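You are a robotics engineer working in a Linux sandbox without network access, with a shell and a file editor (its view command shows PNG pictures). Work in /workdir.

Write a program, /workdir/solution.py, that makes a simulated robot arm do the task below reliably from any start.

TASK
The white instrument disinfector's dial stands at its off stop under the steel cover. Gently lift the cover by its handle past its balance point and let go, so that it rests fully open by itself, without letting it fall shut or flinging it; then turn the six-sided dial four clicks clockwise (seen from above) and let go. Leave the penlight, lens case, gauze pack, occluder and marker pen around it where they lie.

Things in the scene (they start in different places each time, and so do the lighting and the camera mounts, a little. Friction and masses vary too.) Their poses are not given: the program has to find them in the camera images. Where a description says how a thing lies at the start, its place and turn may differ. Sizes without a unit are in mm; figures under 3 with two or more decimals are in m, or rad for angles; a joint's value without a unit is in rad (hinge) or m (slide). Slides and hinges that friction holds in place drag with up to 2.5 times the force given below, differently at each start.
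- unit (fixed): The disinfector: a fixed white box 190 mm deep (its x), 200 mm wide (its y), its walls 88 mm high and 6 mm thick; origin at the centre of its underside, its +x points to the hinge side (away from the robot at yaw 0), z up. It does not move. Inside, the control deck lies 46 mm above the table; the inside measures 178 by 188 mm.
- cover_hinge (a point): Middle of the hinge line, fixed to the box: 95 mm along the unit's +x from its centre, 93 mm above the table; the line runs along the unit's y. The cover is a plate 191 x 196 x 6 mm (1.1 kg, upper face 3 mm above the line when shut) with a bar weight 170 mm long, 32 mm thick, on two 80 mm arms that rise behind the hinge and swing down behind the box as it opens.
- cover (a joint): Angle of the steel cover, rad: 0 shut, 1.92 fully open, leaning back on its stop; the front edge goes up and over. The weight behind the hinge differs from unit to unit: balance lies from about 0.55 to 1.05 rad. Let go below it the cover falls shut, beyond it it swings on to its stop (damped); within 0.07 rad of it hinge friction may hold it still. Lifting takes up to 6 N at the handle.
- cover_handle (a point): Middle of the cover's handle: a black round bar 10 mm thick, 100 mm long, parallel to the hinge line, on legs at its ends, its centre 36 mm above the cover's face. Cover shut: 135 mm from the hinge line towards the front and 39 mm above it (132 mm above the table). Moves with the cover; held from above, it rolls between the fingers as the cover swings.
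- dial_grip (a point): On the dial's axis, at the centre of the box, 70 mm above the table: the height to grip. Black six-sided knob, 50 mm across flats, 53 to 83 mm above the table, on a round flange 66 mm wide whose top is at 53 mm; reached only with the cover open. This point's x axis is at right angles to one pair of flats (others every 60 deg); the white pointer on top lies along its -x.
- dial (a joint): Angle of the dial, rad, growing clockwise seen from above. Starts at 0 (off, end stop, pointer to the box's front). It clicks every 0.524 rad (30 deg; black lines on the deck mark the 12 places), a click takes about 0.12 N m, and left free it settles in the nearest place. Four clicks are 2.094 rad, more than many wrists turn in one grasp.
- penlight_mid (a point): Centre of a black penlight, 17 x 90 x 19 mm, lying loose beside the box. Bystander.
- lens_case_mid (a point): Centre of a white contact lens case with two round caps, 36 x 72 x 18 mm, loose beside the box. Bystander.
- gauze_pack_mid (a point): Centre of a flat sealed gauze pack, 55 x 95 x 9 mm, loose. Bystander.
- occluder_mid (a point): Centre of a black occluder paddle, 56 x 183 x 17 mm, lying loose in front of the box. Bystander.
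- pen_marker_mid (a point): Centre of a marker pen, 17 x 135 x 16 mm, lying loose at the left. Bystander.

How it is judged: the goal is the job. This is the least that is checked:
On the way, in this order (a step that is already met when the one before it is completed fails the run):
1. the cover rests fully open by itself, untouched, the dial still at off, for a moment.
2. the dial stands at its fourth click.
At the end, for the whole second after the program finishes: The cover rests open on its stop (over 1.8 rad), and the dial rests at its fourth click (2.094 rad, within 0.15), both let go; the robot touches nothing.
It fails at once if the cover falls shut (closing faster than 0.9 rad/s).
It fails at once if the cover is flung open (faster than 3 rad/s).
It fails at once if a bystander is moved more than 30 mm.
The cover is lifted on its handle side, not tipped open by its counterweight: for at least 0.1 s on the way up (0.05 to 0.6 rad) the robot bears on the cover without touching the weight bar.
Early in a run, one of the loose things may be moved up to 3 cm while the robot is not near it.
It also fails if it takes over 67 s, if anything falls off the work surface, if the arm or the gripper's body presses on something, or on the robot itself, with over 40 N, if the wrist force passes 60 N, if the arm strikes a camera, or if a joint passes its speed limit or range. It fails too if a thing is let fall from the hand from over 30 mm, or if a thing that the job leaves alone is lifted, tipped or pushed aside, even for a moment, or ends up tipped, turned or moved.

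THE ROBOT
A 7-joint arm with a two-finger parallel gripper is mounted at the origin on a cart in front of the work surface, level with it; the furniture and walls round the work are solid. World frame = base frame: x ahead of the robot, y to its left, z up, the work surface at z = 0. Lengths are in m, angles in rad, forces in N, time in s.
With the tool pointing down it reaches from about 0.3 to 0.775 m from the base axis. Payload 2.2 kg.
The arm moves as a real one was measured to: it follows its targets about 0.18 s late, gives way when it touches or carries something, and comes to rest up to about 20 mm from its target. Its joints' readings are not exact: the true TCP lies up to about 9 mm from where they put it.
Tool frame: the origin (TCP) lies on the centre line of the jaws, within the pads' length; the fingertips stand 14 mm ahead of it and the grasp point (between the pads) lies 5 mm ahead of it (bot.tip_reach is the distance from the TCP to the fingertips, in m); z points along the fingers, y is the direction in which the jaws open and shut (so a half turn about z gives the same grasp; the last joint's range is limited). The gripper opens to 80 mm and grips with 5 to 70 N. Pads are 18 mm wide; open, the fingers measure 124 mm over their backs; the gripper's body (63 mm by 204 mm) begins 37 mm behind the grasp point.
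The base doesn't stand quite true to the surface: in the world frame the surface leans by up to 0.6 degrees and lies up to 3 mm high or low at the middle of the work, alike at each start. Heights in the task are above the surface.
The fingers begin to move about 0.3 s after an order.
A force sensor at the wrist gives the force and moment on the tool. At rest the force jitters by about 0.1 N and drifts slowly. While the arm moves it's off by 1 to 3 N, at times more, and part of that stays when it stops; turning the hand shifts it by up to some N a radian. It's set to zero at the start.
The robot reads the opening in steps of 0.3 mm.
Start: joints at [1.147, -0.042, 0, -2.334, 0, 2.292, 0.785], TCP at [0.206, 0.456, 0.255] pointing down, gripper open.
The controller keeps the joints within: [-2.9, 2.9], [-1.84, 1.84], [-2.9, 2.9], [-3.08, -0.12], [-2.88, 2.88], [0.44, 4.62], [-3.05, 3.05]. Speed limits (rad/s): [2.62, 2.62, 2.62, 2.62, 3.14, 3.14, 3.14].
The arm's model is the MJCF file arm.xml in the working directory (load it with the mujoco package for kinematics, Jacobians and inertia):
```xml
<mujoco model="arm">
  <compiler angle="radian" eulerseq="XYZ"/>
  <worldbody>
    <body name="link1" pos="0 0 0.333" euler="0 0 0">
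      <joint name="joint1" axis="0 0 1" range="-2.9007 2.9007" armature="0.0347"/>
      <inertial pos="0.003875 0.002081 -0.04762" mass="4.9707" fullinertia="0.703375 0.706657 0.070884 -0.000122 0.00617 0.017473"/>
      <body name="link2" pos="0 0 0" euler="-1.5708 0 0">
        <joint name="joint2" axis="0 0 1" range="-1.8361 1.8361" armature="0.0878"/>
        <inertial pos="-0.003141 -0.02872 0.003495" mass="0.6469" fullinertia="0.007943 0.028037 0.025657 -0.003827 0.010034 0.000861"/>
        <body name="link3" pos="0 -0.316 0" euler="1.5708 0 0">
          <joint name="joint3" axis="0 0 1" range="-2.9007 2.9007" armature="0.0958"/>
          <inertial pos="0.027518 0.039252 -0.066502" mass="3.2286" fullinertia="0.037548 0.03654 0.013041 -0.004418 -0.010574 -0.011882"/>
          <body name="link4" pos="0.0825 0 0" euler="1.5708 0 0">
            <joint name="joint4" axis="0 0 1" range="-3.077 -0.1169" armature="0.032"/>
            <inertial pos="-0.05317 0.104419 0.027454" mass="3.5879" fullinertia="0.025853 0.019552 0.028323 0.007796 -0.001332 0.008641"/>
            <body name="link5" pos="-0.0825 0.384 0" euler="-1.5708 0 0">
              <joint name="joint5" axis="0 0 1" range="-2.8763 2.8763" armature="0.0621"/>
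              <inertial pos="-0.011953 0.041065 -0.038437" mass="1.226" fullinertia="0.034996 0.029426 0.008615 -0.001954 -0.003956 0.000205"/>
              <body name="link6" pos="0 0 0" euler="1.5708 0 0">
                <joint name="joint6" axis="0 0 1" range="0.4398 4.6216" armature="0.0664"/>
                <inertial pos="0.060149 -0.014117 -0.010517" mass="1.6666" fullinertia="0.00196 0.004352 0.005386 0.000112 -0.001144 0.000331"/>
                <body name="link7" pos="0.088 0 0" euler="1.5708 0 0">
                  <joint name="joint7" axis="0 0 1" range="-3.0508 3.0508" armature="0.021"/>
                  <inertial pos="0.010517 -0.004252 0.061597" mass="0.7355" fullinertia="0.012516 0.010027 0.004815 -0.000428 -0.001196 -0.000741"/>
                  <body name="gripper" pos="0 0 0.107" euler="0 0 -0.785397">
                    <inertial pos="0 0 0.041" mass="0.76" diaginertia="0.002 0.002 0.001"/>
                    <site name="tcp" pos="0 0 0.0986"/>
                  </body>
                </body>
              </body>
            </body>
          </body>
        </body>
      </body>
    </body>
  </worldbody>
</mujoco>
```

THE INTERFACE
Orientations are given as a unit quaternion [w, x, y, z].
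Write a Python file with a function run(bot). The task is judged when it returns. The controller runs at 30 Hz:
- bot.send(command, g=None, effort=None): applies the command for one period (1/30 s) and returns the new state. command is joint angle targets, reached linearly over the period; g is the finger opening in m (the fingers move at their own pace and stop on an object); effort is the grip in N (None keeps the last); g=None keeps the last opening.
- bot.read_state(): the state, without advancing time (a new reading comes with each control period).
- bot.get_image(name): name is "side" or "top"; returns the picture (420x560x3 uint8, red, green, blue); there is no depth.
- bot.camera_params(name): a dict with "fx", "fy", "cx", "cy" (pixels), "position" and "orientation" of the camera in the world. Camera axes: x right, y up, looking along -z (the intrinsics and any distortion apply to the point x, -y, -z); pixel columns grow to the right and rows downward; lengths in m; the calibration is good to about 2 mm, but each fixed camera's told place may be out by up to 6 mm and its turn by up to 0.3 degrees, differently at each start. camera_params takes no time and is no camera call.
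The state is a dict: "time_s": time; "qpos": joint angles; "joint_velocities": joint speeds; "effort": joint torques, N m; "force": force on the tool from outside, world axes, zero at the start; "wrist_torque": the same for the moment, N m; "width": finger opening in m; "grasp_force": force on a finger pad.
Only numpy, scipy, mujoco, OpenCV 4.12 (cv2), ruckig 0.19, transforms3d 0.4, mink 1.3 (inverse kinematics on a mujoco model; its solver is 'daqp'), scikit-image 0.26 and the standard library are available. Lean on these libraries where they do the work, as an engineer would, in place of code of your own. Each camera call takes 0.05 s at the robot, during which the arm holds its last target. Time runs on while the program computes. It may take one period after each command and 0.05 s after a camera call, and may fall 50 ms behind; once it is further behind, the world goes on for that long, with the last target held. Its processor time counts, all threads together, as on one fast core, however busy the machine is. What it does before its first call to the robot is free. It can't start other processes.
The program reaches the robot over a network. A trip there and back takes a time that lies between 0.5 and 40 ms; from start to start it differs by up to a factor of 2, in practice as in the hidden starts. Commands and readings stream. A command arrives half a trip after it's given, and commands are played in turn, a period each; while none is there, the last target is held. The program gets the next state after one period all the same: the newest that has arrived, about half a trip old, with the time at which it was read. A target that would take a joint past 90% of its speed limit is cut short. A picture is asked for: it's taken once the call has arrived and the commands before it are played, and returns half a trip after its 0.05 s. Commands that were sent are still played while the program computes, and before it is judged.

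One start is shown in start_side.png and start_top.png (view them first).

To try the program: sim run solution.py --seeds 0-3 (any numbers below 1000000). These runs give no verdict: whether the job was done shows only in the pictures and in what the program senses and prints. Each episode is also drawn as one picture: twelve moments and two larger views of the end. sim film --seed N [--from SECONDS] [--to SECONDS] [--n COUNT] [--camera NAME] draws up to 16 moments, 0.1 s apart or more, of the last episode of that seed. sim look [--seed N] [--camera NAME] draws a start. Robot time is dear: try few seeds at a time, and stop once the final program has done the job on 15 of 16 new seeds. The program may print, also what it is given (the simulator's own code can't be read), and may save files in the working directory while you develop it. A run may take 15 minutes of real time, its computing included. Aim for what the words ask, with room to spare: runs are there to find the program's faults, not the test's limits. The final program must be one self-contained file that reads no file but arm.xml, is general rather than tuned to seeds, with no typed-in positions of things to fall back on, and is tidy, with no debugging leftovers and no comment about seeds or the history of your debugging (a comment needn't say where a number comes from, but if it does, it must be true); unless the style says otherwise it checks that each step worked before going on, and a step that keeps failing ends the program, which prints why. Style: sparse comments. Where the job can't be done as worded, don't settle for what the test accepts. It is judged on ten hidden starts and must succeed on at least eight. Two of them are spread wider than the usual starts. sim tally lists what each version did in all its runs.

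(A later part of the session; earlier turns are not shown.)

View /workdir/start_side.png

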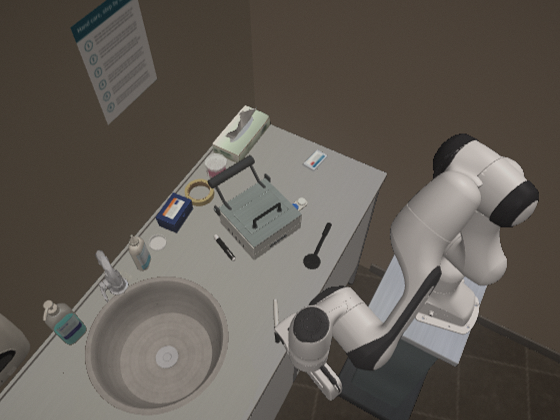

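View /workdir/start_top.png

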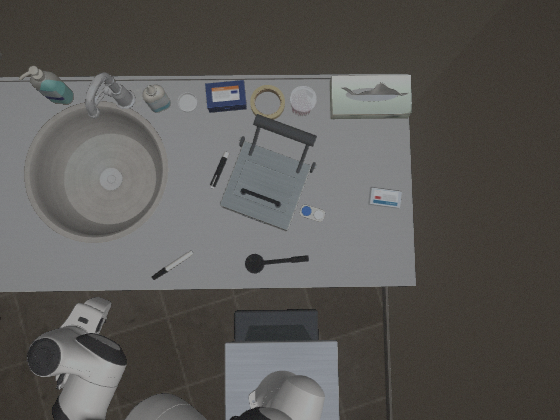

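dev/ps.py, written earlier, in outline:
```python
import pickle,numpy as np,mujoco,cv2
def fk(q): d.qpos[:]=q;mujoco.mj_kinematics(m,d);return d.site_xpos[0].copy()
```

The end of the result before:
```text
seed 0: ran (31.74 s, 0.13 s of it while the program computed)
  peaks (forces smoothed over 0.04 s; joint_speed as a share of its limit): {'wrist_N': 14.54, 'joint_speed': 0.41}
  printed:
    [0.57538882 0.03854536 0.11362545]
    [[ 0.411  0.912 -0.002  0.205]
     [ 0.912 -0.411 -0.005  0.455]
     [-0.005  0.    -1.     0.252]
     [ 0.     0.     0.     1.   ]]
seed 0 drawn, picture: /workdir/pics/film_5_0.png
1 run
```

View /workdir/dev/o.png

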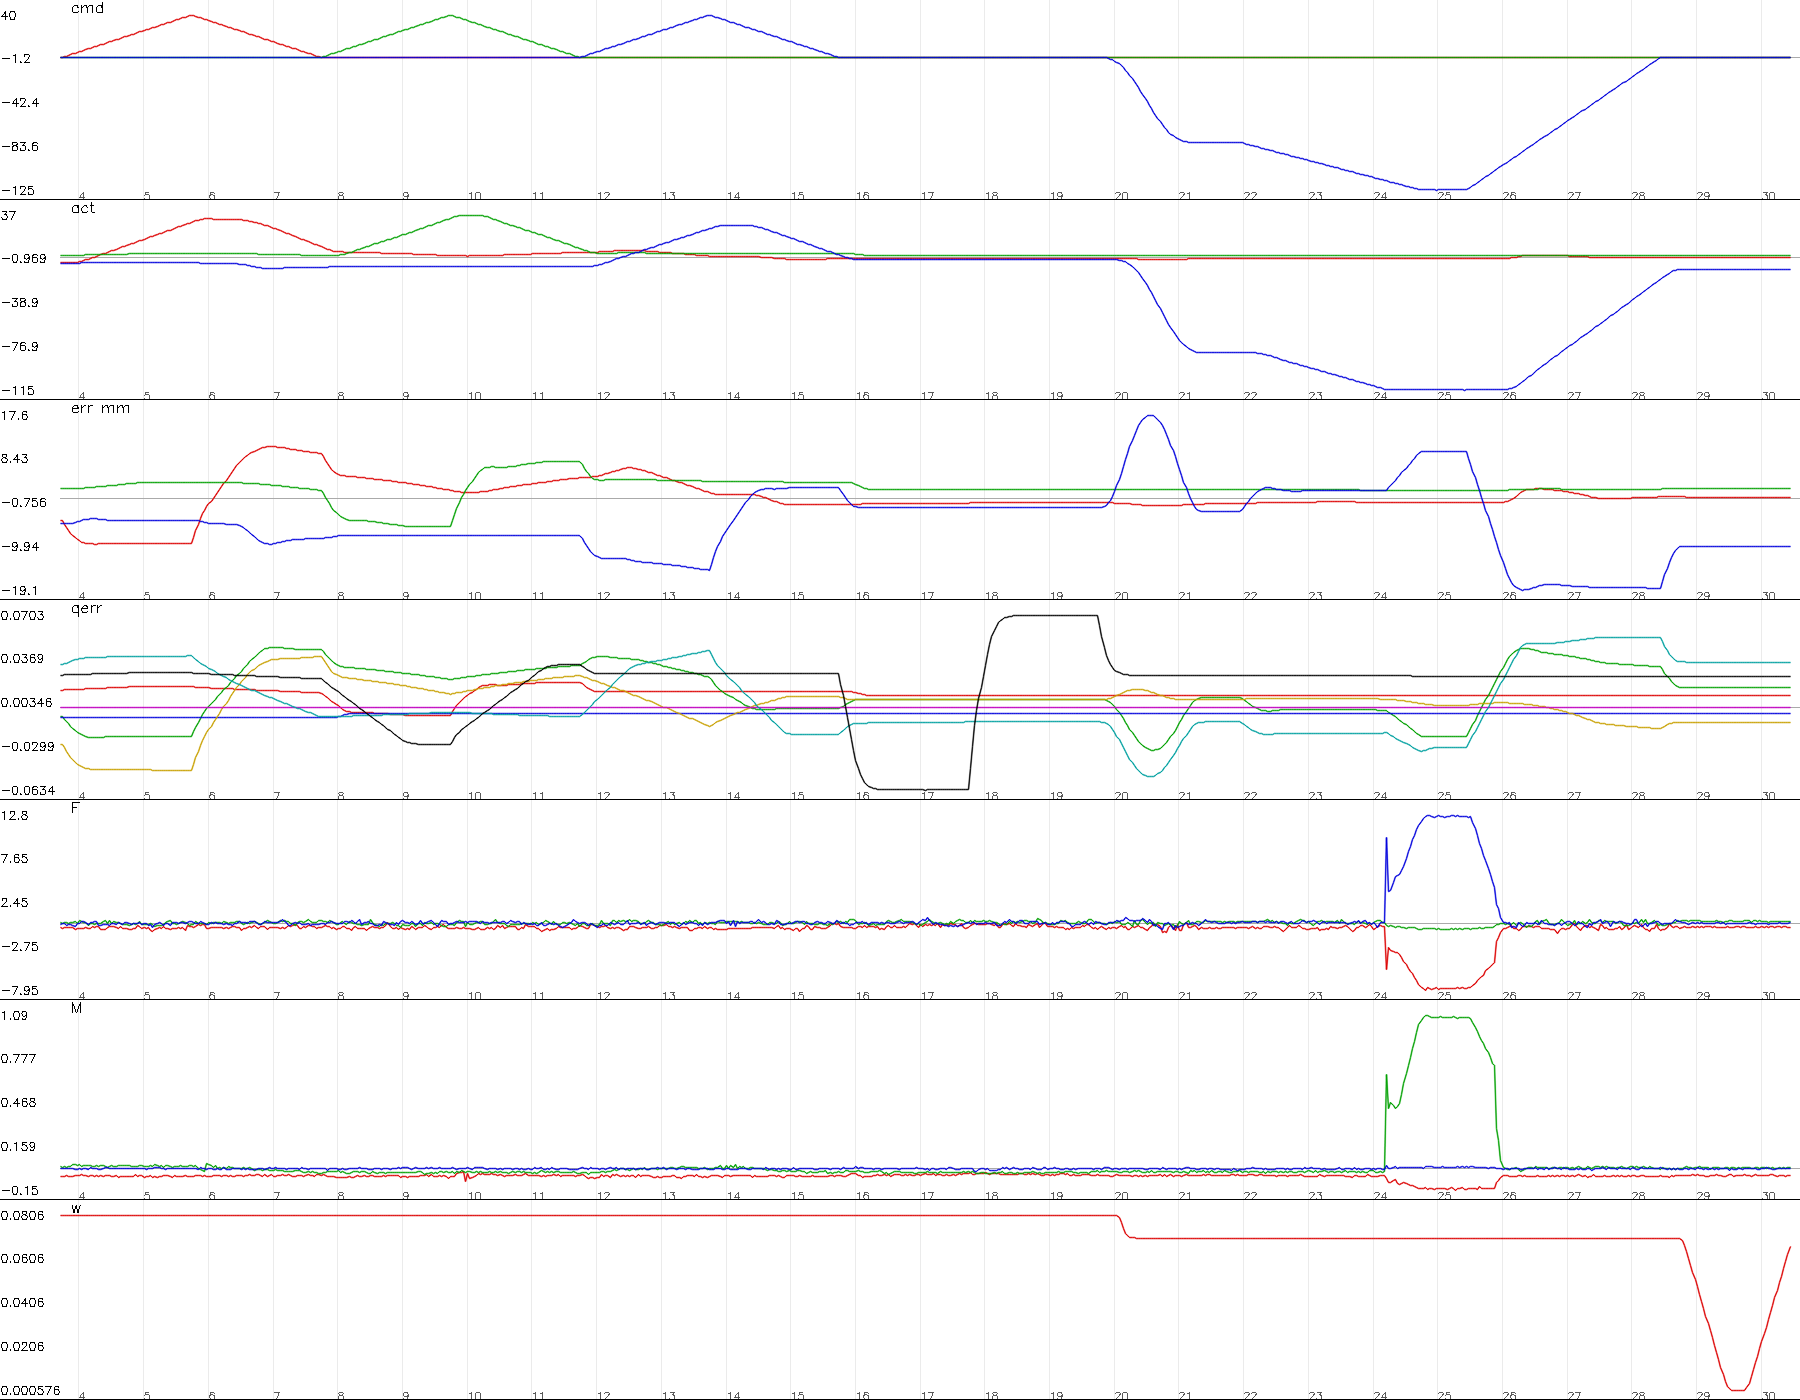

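```bash
cd /workdir; cat > dev/motion.py <<'E'


def tool_axes(heading, lean):
    """Tool pointing down with its jaws along heading, then leaned about the level line across the jaws."""
    return rot("z", heading) @ rot("y", lean) @ np.array([[0, 1, 0], [1, 0, 0], [0, 0, -1.0]])


def profile(start, end, speed, acceleration):
    """A straight, jerk-limited move, one point per control period."""
    start, end = np.atleast_1d(start, end)
    request, path = InputParameter(len(start)), Trajectory(len(start))
    request.current_position, request.target_position = start.tolist(), end.tolist()
    request.max_velocity, request.max_acceleration = np.atleast_1d(speed).tolist(), np.atleast_1d(acceleration).tolist()
    request.max_jerk = (8 * np.atleast_1d(acceleration)).tolist()
    request.synchronization = Synchronization.Phase
    Ruckig(len(start)).calculate(request, path)
    return [np.array(path.at_time(min(t, path.duration))[0]) for t in np.arange(DT, path.duration + 1.001 * DT, DT)]


class Kinematics:
    def __init__(self):
        model = mujoco.MjModel.from_xml_path("arm.xml")
        self.config = mink.Configuration(model)
        self.tool = mink.FrameTask("tcp", "site", 1.0, 0.3, lm_damping=1e-2)
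        self.posture = mink.PostureTask(model, [0, 0, 0.02, 0, 0, 0, 0])
        self.posture.set_target(np.zeros(7))
        self.limits = [mink.ConfigurationLimit(model, min_distance_from_limits=0.08)]

    def forward(self, q):
        self.config.update(q)
        frame = self.config.get_transform_frame_to_world("tcp", "site")
        return frame.translation(), frame.rotation().as_matrix()

    def inverse(self, position, axes, q, rounds=3):
        self.config.update(q)
        self.tool.set_target(mink.SE3.from_rotation_and_translation(mink.SO3.from_matrix(axes), position))
        for _ in range(rounds):
            step = mink.solve_ik(self.config, [self.tool, self.posture], 1.0, "daqp", 1e-4, limits=self.limits)
            self.config.integrate_inplace(np.clip(step, -0.2, 0.2), 1.0)
        return self.config.q.copy()


class Arm:
    """Servoes the tool to goals (x, y, z, heading, lean).

    The arm's lasting error is integrated away, except along `soft` directions: there it yields to the force."""

    LAG = 6
    GAIN = 3.5
    YIELD = 0.003
    FORCE_LIMIT = 35.0

    def __init__(self, bot, kinematics):
        self.bot, self.kinematics = bot, kinematics
        self.state = bot.read_state()
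        self.command = np.array(self.state["qpos"])
        self.position, self.axes = kinematics.forward(self.command)
        self.goal = np.r_[self.position, np.arctan2(self.axes[1, 1], self.axes[0, 1]), 0.0]
        self.home = self.goal.copy()
        self.past = deque([self.goal] * self.LAG, self.LAG)
        self.shift, self.twist, self.zero = np.zeros(3), np.zeros(3), np.zeros(6)
        self.wrenches = deque([np.zeros(6)], 6)
        self.opening, self.effort = 0.08, 10.0

    @property
    def force(self):
        return (self.wrenches[-1] - self.zero)[:3]

    @property
    def width(self):
        return self.state["width"]

    def mean_wrench(self):
        return np.mean(self.wrenches, axis=0) - self.zero

    def tare(self):
        self.zero = np.mean(self.wrenches, axis=0)

    def errors(self, goal):
        return goal[:3] - self.position, Rotation.from_matrix(tool_axes(*goal[3:]) @ self.axes.T).as_rotvec()

    def step(self, goal, soft=(), turning=(1, 1, 1)):
        miss, skew = self.errors(self.past[0])
        drive = self.GAIN * miss
        for direction in soft:
            push = self.force @ direction
            drive += direction * (self.YIELD * (push - np.clip(push, -0.4, 0.4)) - drive @ direction)
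        self.shift = np.clip(self.shift + DT * drive, -0.035, 0.035)
        self.twist = np.clip(self.twist + DT * self.GAIN * skew * turning, -0.12, 0.12)
        self.goal = np.array(goal)
        self.past.append(self.goal)
        axes = Rotation.from_rotvec(self.twist).as_matrix() @ tool_axes(*goal[3:])
        wanted = self.kinematics.inverse(self.goal[:3] + self.shift, axes, self.command)
        self.command = self.command + np.clip(wanted - self.command, -2.0 * DT, 2.0 * DT)
        self.state = self.bot.send(self.command, self.opening, self.effort)
        self.position, self.axes = self.kinematics.forward(np.array(self.state["qpos"]))
        self.wrenches.append(np.r_[self.state["force"], self.state["wrist_torque"]])

    def wait(self, seconds, **mode):
        for _ in range(round(seconds / DT)):
            self.step(self.goal, **mode)

    def anchor(self):
        """Take the place where the tool is as the goal, without changing the command."""
        self.shift = self.shift + self.goal[:3] - self.position
        self.goal = np.r_[self.position, self.goal[3:]]
        self.past.extend([self.goal] * self.LAG)

    def move(self, goal, speed=0.5, acceleration=1.2, touch=None):
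        """Go straight to goal. With touch, stop at that upward force and return True."""
        points = profile(self.goal, goal, [speed] * 3 + [1.4] * 2, [acceleration] * 3 + [4.0] * 2)
        for point in points + [points[-1]] * (self.LAG if touch else 0):
            self.step(point)
            if touch and self.force[2] > touch:
                self.goal = np.r_[self.position, self.goal[3:]]
                self.past.extend([self.goal] * self.LAG)
                return True
            if np.linalg.norm(self.force) > self.FORCE_LIMIT:
                raise Failure("the hand ran into something")
        return False

    def settle(self, tolerance=0.002):
        self.wait(0.2)
        for _ in range(45):
            miss, skew = self.errors(self.goal)
            if np.linalg.norm(miss) < tolerance and np.linalg.norm(skew) < 10 * tolerance:
                return
            self.step(self.goal)
        if np.linalg.norm(miss) > 4 * tolerance:
            raise Failure("the hand does not reach its goal")

    def grasp(self, size, effort):
        """Close softly on a fixed thing, letting it centre the hand, then squeeze. True if it is held."""
        mode = dict(soft=[tool_axes(*self.goal[3:])[:, 1]], turning=0)
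        self.effort = 6.0
        for self.opening in np.arange(min(self.width, size + 0.034), size - 0.006, -0.04 * DT):
            self.step(self.goal, **mode)
        self.opening = 0.0
        self.wait(0.2, **mode)
        for _ in range(60):
            if self.width < size + 0.002:
                break
            self.step(self.goal, **mode)
        self.effort = effort
        self.wait(0.6, **mode)
        self.anchor()
        return abs(self.width - size) < 0.003

    def release(self, opening):
        self.anchor()
        self.opening = opening
        for _ in range(45):
            self.step(self.goal, turning=0)
            if self.width > opening - 0.003:
                return
        raise Failure("the fingers do not open")


CLEAR_HEIGHT = 0.33
RELEASE_ANGLE = 1.25
BAR_DEPTH = 0.011


class Job:
    def __init__(self, bot):
        self.kinematics = Kinematics()
        self.bot, self.arm = bot, Arm(bot, self.kinematics)
        self.offset = np.zeros(3)

    def look(self):
        return [View(self.bot.get_image(name), self.bot.camera_params(name)) for name in ("top", "side")]

    def find_unit(self):
        views = self.look()
        score, guess = search_unit(views)
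        fits = [fit_unit(view, guess) for view in views]
        self.seen = [p for p, _ in fits]
        self.pose = 0.6 * self.seen[0] + 0.4 * self.seen[1]
        self.yaw = self.pose[2]
        print(score, fits)

    def place(self, point):
        """A point of the unit where the arm's readings put it."""
        return to_world(self.pose, point) + self.offset

    def handle_goal(self, angle, lean):
        back = tool_axes(self.yaw, lean)[:, 2] * (BAR_DEPTH - self.bot.tip_reach)
        return np.r_[self.place(swung(HANDLE, angle)) + back, self.yaw, lean]

    def exit_goal(self, lean):
        """Up and back from the released handle, out of the cover's sweep."""
        goal = self.handle_goal(RELEASE_ANGLE, lean)
        goal[:3] += rot("z", self.yaw) @ [0.1 * np.tan(lean), 0.0, 0.1]
        goal[4] = lean / 2
        return goal

    def choose_lean(self):
        """Leaning with the cover keeps the hand off its front edge: lean as far as the reach allows."""
        for lean in np.arange(0.5, 0.1, -0.05):
            q, elbow = self.arm.command, -np.inf
            for goal in (self.handle_goal(RELEASE_ANGLE, lean), self.exit_goal(lean)):
                q = self.kinematics.inverse(goal[:3], tool_axes(*goal[3:]), q, 15)
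                elbow = max(elbow, q[3])
            if elbow < -0.8:
                break
        return lean

    def take_handle(self):
        arm, up = self.arm, np.array([0, 0, 1.0, 0, 0])
        arm.opening = 0.06
        face = self.handle_goal(0, 0)
        face[2] = COVER_FACE + self.bot.tip_reach
        arm.move(face + 0.13 * up)
        arm.move(face + 0.06 * up, 0.2)
        arm.settle(0.004)
        arm.tare()
        if arm.move(face + 0.018 * up, 0.08, touch=4.0) or not arm.move(face - 0.02 * up, 0.016, touch=2.5):
            raise Failure("no cover")
        self.offset[2] = arm.position[2] - face[2]
        arm.move(self.handle_goal(0, 0), 0.1)
        arm.opening = 0.046
        arm.settle(0.0012)
        arm.tare()
        if not arm.grasp(0.010, 20.0):
            raise Failure("no handle")
        self.offset += arm.position - self.handle_goal(0, 0)[:3]
        print("offset", self.offset, arm.width, arm.state["time_s"])

    def lift_cover(self, lean):
        arm, turn = self.arm, rot("z", self.yaw)
        angles = profile(0.0, RELEASE_ANGLE, 0.33, 0.6)
        for (angle,) in angles + [angles[-1]] * 10:
            spoke = arm.position - self.place(HINGE)
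            spoke -= turn[:, 1] * (spoke @ turn[:, 1])
            arm.step(self.handle_goal(angle, lean * angle / RELEASE_ANGLE),
                     soft=[spoke / np.linalg.norm(spoke), turn[:, 1]], turning=np.array([1, 1, 0]))
        print("lifted", arm.errors(arm.goal), arm.width, arm.mean_wrench()[:3] @ turn, arm.state["time_s"])
        arm.release(0.02)
        arm.move(self.exit_goal(lean), 0.35, 2.0)

    def park(self):
        arm = self.arm
        arm.opening = 0.08
        arm.move(np.r_[arm.home[:2], CLEAR_HEIGHT, arm.home[3:]])
        arm.wait(0.2)

    def turn_dial(self):
        arm, up = self.arm, np.array([0, 0, 1.0, 0, 0])
        grip = np.r_[self.place(DIAL + [0, 0, 0.005]), self.yaw - np.pi / 3, 0.0]
        arm.move(np.r_[grip[:2], CLEAR_HEIGHT - 0.05, grip[3:]])
        arm.move(grip + 0.04 * up, 0.3)
        arm.settle()
        arm.tare()
        if arm.move(grip, 0.03, touch=3.0):
            raise Failure("hit dial")
        for k in range(2):
            arm.move(grip, 0.05)
            arm.settle()
            arm.tare()
            if not arm.grasp(0.05, 30.0):
                raise Failure(f"no dial {arm.width}")
            print("dial", (arm.position - grip[:3]) @ rot("z", self.yaw), arm.width, arm.errors(arm.goal)[1])
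            grip = arm.goal.copy()
            points = profile(grip[3], grip[3] - 2 * CLICK, 0.7, 2.0)
            for (heading,) in points + [points[-1]] * 12:
                arm.step(np.r_[grip[:3], heading, 0.0], soft=np.eye(3), turning=np.array([0, 0, 1]))
            print("turned", (arm.position - grip[:3]) @ rot("z", self.yaw), arm.width, arm.errors(arm.goal)[1])
            arm.release(0.08)
        arm.move(arm.goal + 0.04 * up, 0.1)
        arm.move(np.r_[arm.goal[:2], CLEAR_HEIGHT - 0.05, arm.goal[3:]])


def run(bot):
    job = Job(bot)
    job.find_unit()
    lean = job.choose_lean()
    print("lean", lean)
    job.take_handle()
    job.lift_cover(lean)
    job.park()
    job.look()
    job.turn_dial()
    job.park()
    job.look()
E
sed -i 's/from ruckig import .*/from ruckig import InputParameter, Ruckig, Synchronization, Trajectory/; 1i from collections import deque\n' dev/vision.py
cat dev/vision.py dev/motion.py > solution.py
cat > dev/wrap.py <<'E'


import pickle as _pk, hashlib as _h
_run=run
def run(bot):
    L=[];I=[]
    class P:
        tip_reach=bot.tip_reach
        read_state=staticmethod(bot.read_state);camera_params=staticmethod(bot.camera_params)
        def send(s,q,g=None,effort=None):
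            st=bot.send(q,g,effort);L.append((np.array(q),g,st));return st
        def get_image(s,n):
            im=bot.get_image(n);I.append((n,im,bot.camera_params(n)));return im
    try:_run(P())
    finally:
        k=_h.md5(repr(bot.camera_params('top')).encode()).hexdigest()[:6];print('log',k)
        _pk.dump((L,I),open(f'dev/log_{k}.pkl','wb'))
E
cat > dev/pl.py <<'E'
import sys;sys.path[:0]=['dev','.']
from ps import *
import solution as S
L,I=pickle.load(open(f'dev/log_{sys.argv[1]}.pkl','rb'));t=np.array([l[2]['time_s'] for l in L]);g=lambda k:np.array([l[2][k] for l in L])
v=S.View(*I[0][1:]);pose=S.fit_unit(v,S.search_unit([v])[1])[0];R=S.rot('z',pose[2])
s=(t>float(sys.argv[2]))&(t<float(sys.argv[3]));q=g('qpos');P=np.array([fk(x) for x in q]);Pc=np.array([fk(l[0]) for l in L])
U=(P-[*pose[:2],0])@R*1e3
plot(t[s],[('xy',U[s,:2].clip(-60,160)),('z',U[s,2]),('cmd-act',((Pc-P)@R)[s].clip(-.03,.03)*1e3),('F unit',(g('force')@R)[s]),('M',(g('wrist_torque')@R)[s]),('w, gf',np.c_[g('width')*1e3,g('grasp_force')][s]),('q7',q[s,6])],'dev/o.png')
E
cat solution.py dev/wrap.py > dev/t.py; sim run dev/t.py --seeds 0
```

```text
seed 0: ran (38.86 s, 0.14 s of it while the program computed)
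  peaks (forces smoothed over 0.04 s; joint_speed as a share of its limit): {'wrist_N': 7.7, 'joint_speed': 0.66}
  printed:
    1.7550316 [(array([0.58132048, 0.03333555, 0.10931728]), np.float64(0.9771988898312979)), (array([0.56945717, 0.04375517, 0.11793363]), np.float64(0.8230799053942093))]
    lean 0.4
    offset [0.00583067 0.00060009 0.00483894] 0.009504 8.9167
    lifted (array([-0.00507088, -0.00123926, -0.00187802]), array([ 0.00018409,  0.00593415, -0.02074833])) 0.009792 [1.13309078 0.65252075 0.15656071] 13.7167
    dial [ 0.00406524 -0.00481633 -0.00070248] 0.049824 [0.00078459 0.01084564 0.00495082]
    turned [ 1.13374341e-04 -4.61287597e-03 -4.74832382e-05] 0.049824 [0.00087493 0.01022721 0.01058464]
    dial [-1.81204080e-05 -1.27847093e-04  1.06054809e-03] 0.050112000000000004 [-0.00068456  0.00037406 -0.00289922]
    turned [ 0.00018655 -0.00449411 -0.00011117] 0.050112000000000004 [-0.00072886 -0.00025232  0.01058407]
    log 8ecd3a
seed 0 drawn, picture: /workdir/pics/film_6_0.png
1 run
```

```bash
cd /workdir; python dev/pl.py 8ecd3a 3 37
```

View /workdir/dev/o.png

View /workdir/pics/film_6_0.png

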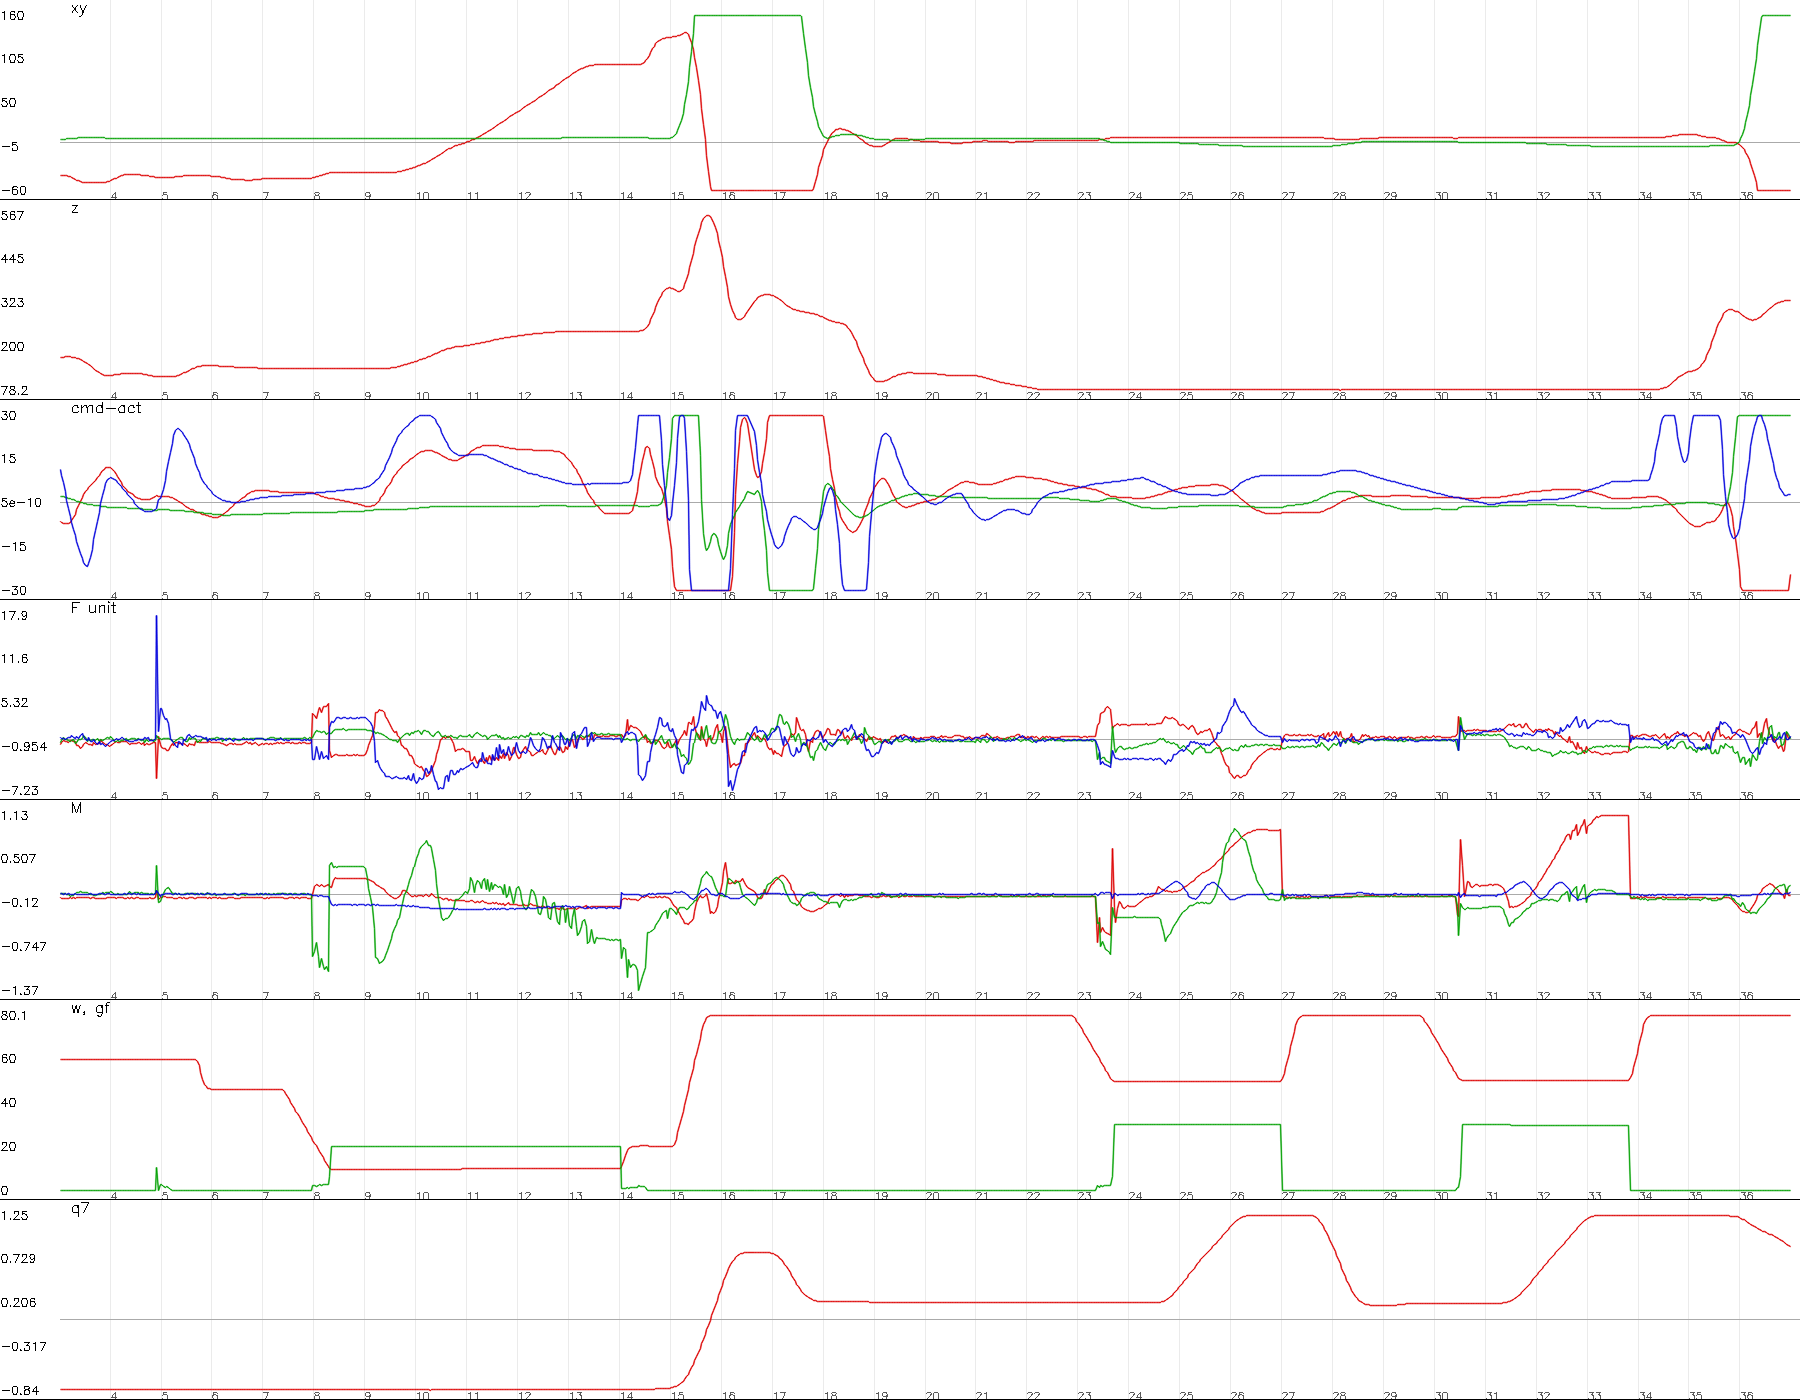

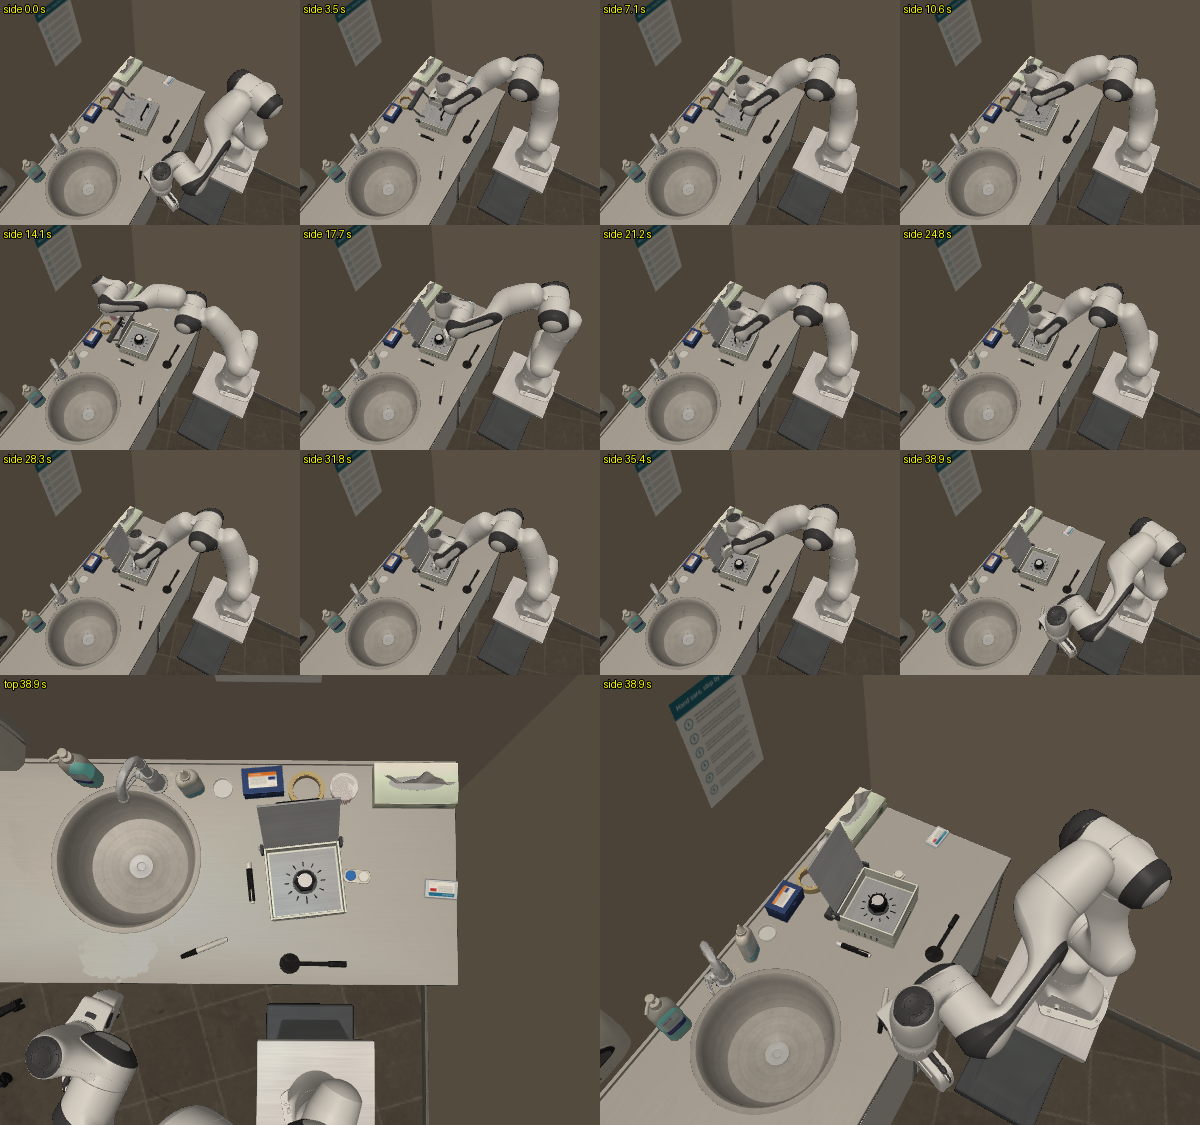

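```bash
cd /workdir; cat > dev/dv.py <<'E'
import sys,pickle;sys.path[:0]=['dev','.']
import solution as S,numpy as np,cv2
L,I=pickle.load(open(f'dev/log_{sys.argv[1]}.pkl','rb'))
V=[S.View(*i[1:]) for i in I];g=S.search_unit(V[:2])[1];o=[]
for i,v in list(zip(I,V))[2:]:
    u,w=v.project(S.to_world(g,[0.02,0,.08]))[0].astype(int)
    o.append(cv2.resize(i[1][w-45:w+35,u-40:u+40],None,fx=6,fy=6,interpolation=cv2.INTER_NEAREST))
cv2.imwrite('dev/o2.png',np.hstack(o)[...,::-1])
E
python dev/dv.py 8ecd3a; python dev/pl.py 8ecd3a 12.5 15.2; sim film --seed 0 --from 13.6 --to 15.1 --n 16 --camera side
```

View /workdir/dev/o2.png

View /workdir/dev/o.png

```text
picture: /workdir/pics/part_0_0.png
```

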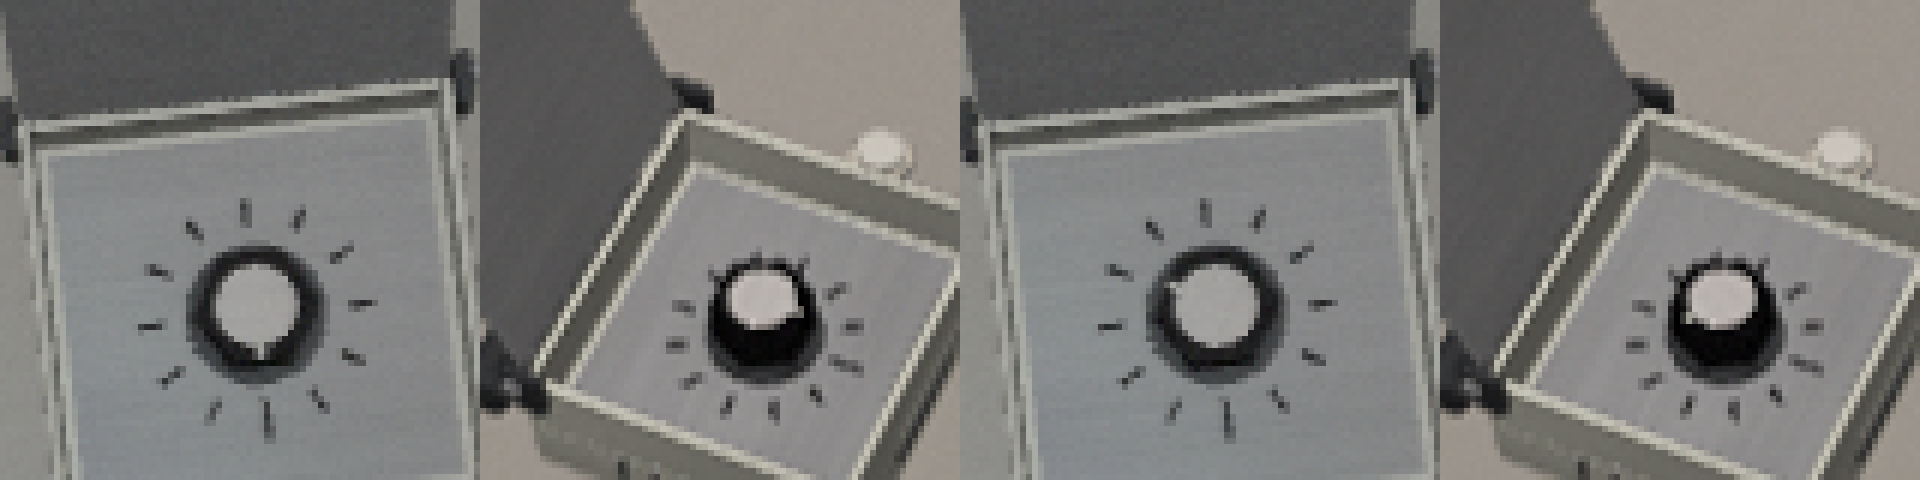

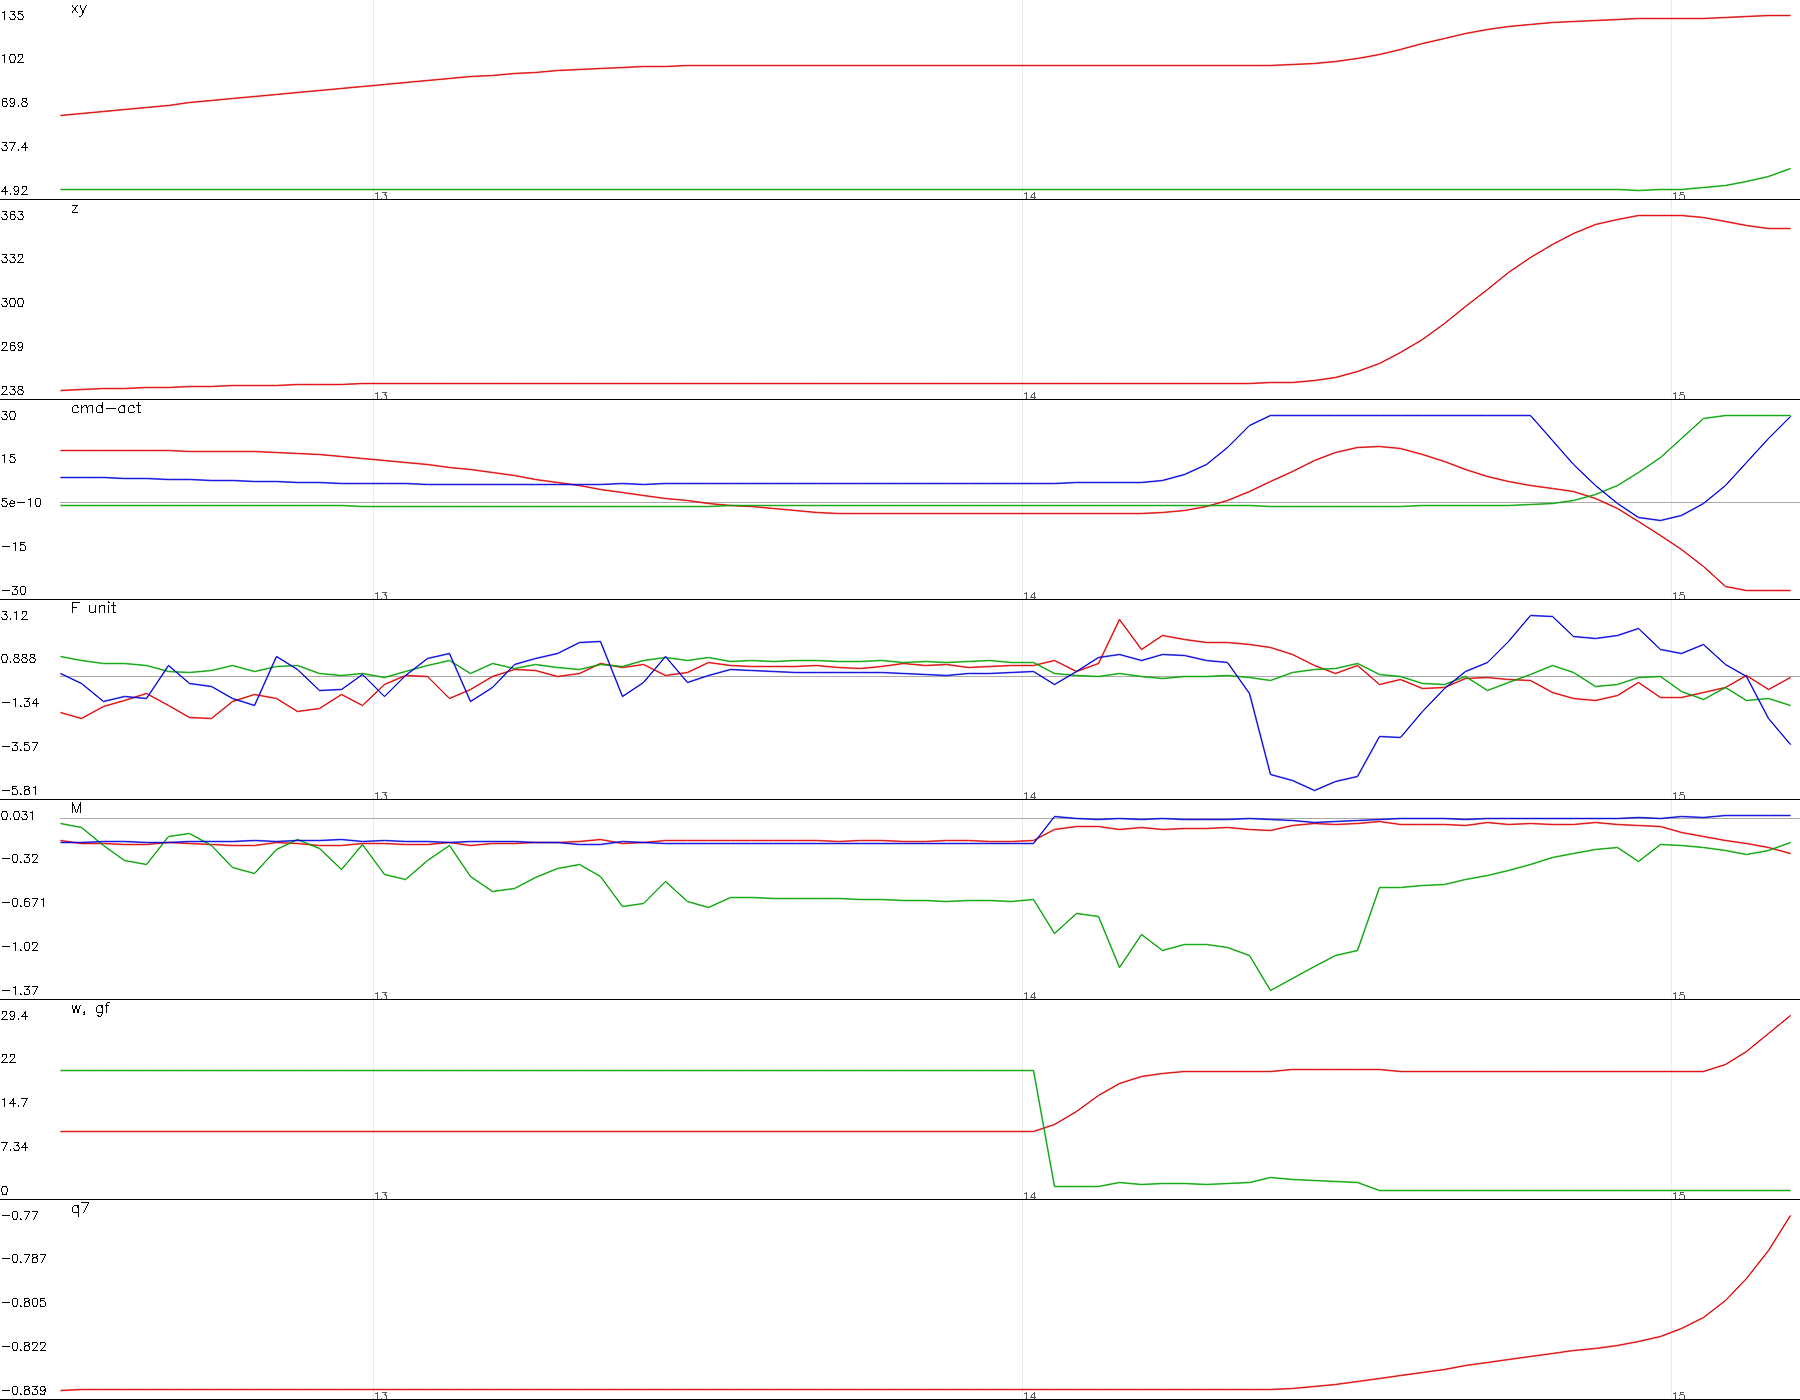

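```bash
cd /workdir; cat > dev/w.py <<'E'
import sys,pickle;sys.path[:0]=['dev','.']
import solution as S,numpy as np,cv2
d=pickle.load(open('dev/start_8ecd3a.pkl','rb'));o=[]
for n in('top','side'):
    im=np.clip(d[n][0]*2.2,0,255).astype('u1');v=S.View(*d[n]);im=cv2.resize(im,None,fx=1.7,fy=1.7)
    for y,c in((-.4,(255,0,0)),(-.45,(0,255,0)),(-.5,(0,0,255))):
        for x in(.9,.95):
            for z in np.arange(0,.8,.1):
                cv2.circle(im,tuple((v.project(np.array([x,y,z]))[0]*1.7).astype(int).tolist()),2,c,-1)
    o.append(im)
cv2.imwrite('dev/o.png',np.hstack(o)[...,::-1])
L,I=pickle.load(open('dev/log_8ecd3a.pkl','rb'))
K=S.Kinematics();q0=L[0][0]
for x,y,yaw in[(.58,0,0),(.62,.12,0),(.64,.1,.1),(.66,0,0),(.68,0,0),(.6,-.2,-.8),(.6,.2,-.8),(.6,.2,.9),(.45,.2,.9),(.45,-.2,1),(.42,0,0)]:
    r=[]
    for lean in(.5,.4,.3,.2,.1):
        p=S.to_world([x,y,yaw],S.swung(S.HANDLE,1.3));q=K.inverse(p,S.tool_axes(yaw,lean),q0,25)
        p2=p+S.rot('z',yaw)@[.09*np.tan(lean),0,.09];q2=K.inverse(p2,S.tool_axes(yaw,0),q,25)
        r.append(f'{q[3]:.2f}/{q2[3]:.2f}')
    print(x,y,yaw,*r,q.round(2))
E
python dev/w.py
```

View /workdir/dev/o.png

```text
0.58 0 0 -0.81/-1.24 -1.07/-1.31 -1.26/-1.38 -1.41/-1.43 -1.54/-1.49 [ 0.    0.54 -0.   -1.54 -0.    1.98 -0.79]
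0.62 0.12 0 -0.54/-0.23 -0.54/-0.88 -0.74/-1.00 -1.03/-1.09 -1.22/-1.16 [ 0.16  0.73 -0.   -1.22  0.02  1.85 -0.63]
0.64 0.1 0.1 -0.54/-0.34 -0.54/-0.47 -0.56/-0.76 -0.81/-0.91 -1.08/-1.01 [ 0.15  0.82  0.   -1.08  0.    1.79 -0.74]
0.66 0 0 -0.60/-0.40 -0.34/-0.54 -0.34/-0.54 -0.47/-0.23 -0.95/-0.86 [ 0.    0.89 -0.   -0.95 -0.    1.74 -0.79]
0.68 0 0 -0.57/-0.37 -0.64/-0.44 -0.31/-0.51 -0.33/-0.53 -0.56/-0.37 [ 0.    1.1  -0.   -0.56 -0.    1.57 -0.79]
0.6 -0.2 -0.8 -0.43/-0.20 -0.47/-0.20 -0.92/-1.08 -1.13/-1.16 -1.29/-1.22 [-0.39  0.69 -0.   -1.29  0.04  1.89 -0.39]
0.6 0.2 -0.8 -1.26/-1.36 -1.34/-1.39 -1.43/-1.43 -1.50/-1.46 -1.57/-1.49 [ 0.17  0.53 -0.   -1.57  0.09  2.04  0.14]
0.6 0.2 0.9 -0.54/-0.95 -0.71/-1.05 -1.00/-1.13 -1.18/-1.20 -1.32/-1.26 [ 0.41  0.67  0.   -1.32 -0.05  1.91 -1.26]
0.45 0.2 0.9 -1.61/-1.78 -1.71/-1.82 -1.81/-1.86 -1.90/-1.90 -1.99/-1.93 [ 0.51  0.25  0.   -1.99 -0.05  2.14 -1.15]
0.45 -0.2 1 -2.13/-2.13 -2.17/-2.14 -2.20/-2.16 -2.24/-2.17 -2.27/-2.18 [-0.21  0.05 -0.   -2.27 -0.12  2.28 -1.91]
0.42 0 0 -1.87/-2.02 -1.96/-2.06 -2.05/-2.09 -2.13/-2.13 -2.22/-2.16 [-0.    0.08 -0.   -2.22 -0.    2.2  -0.79]
```

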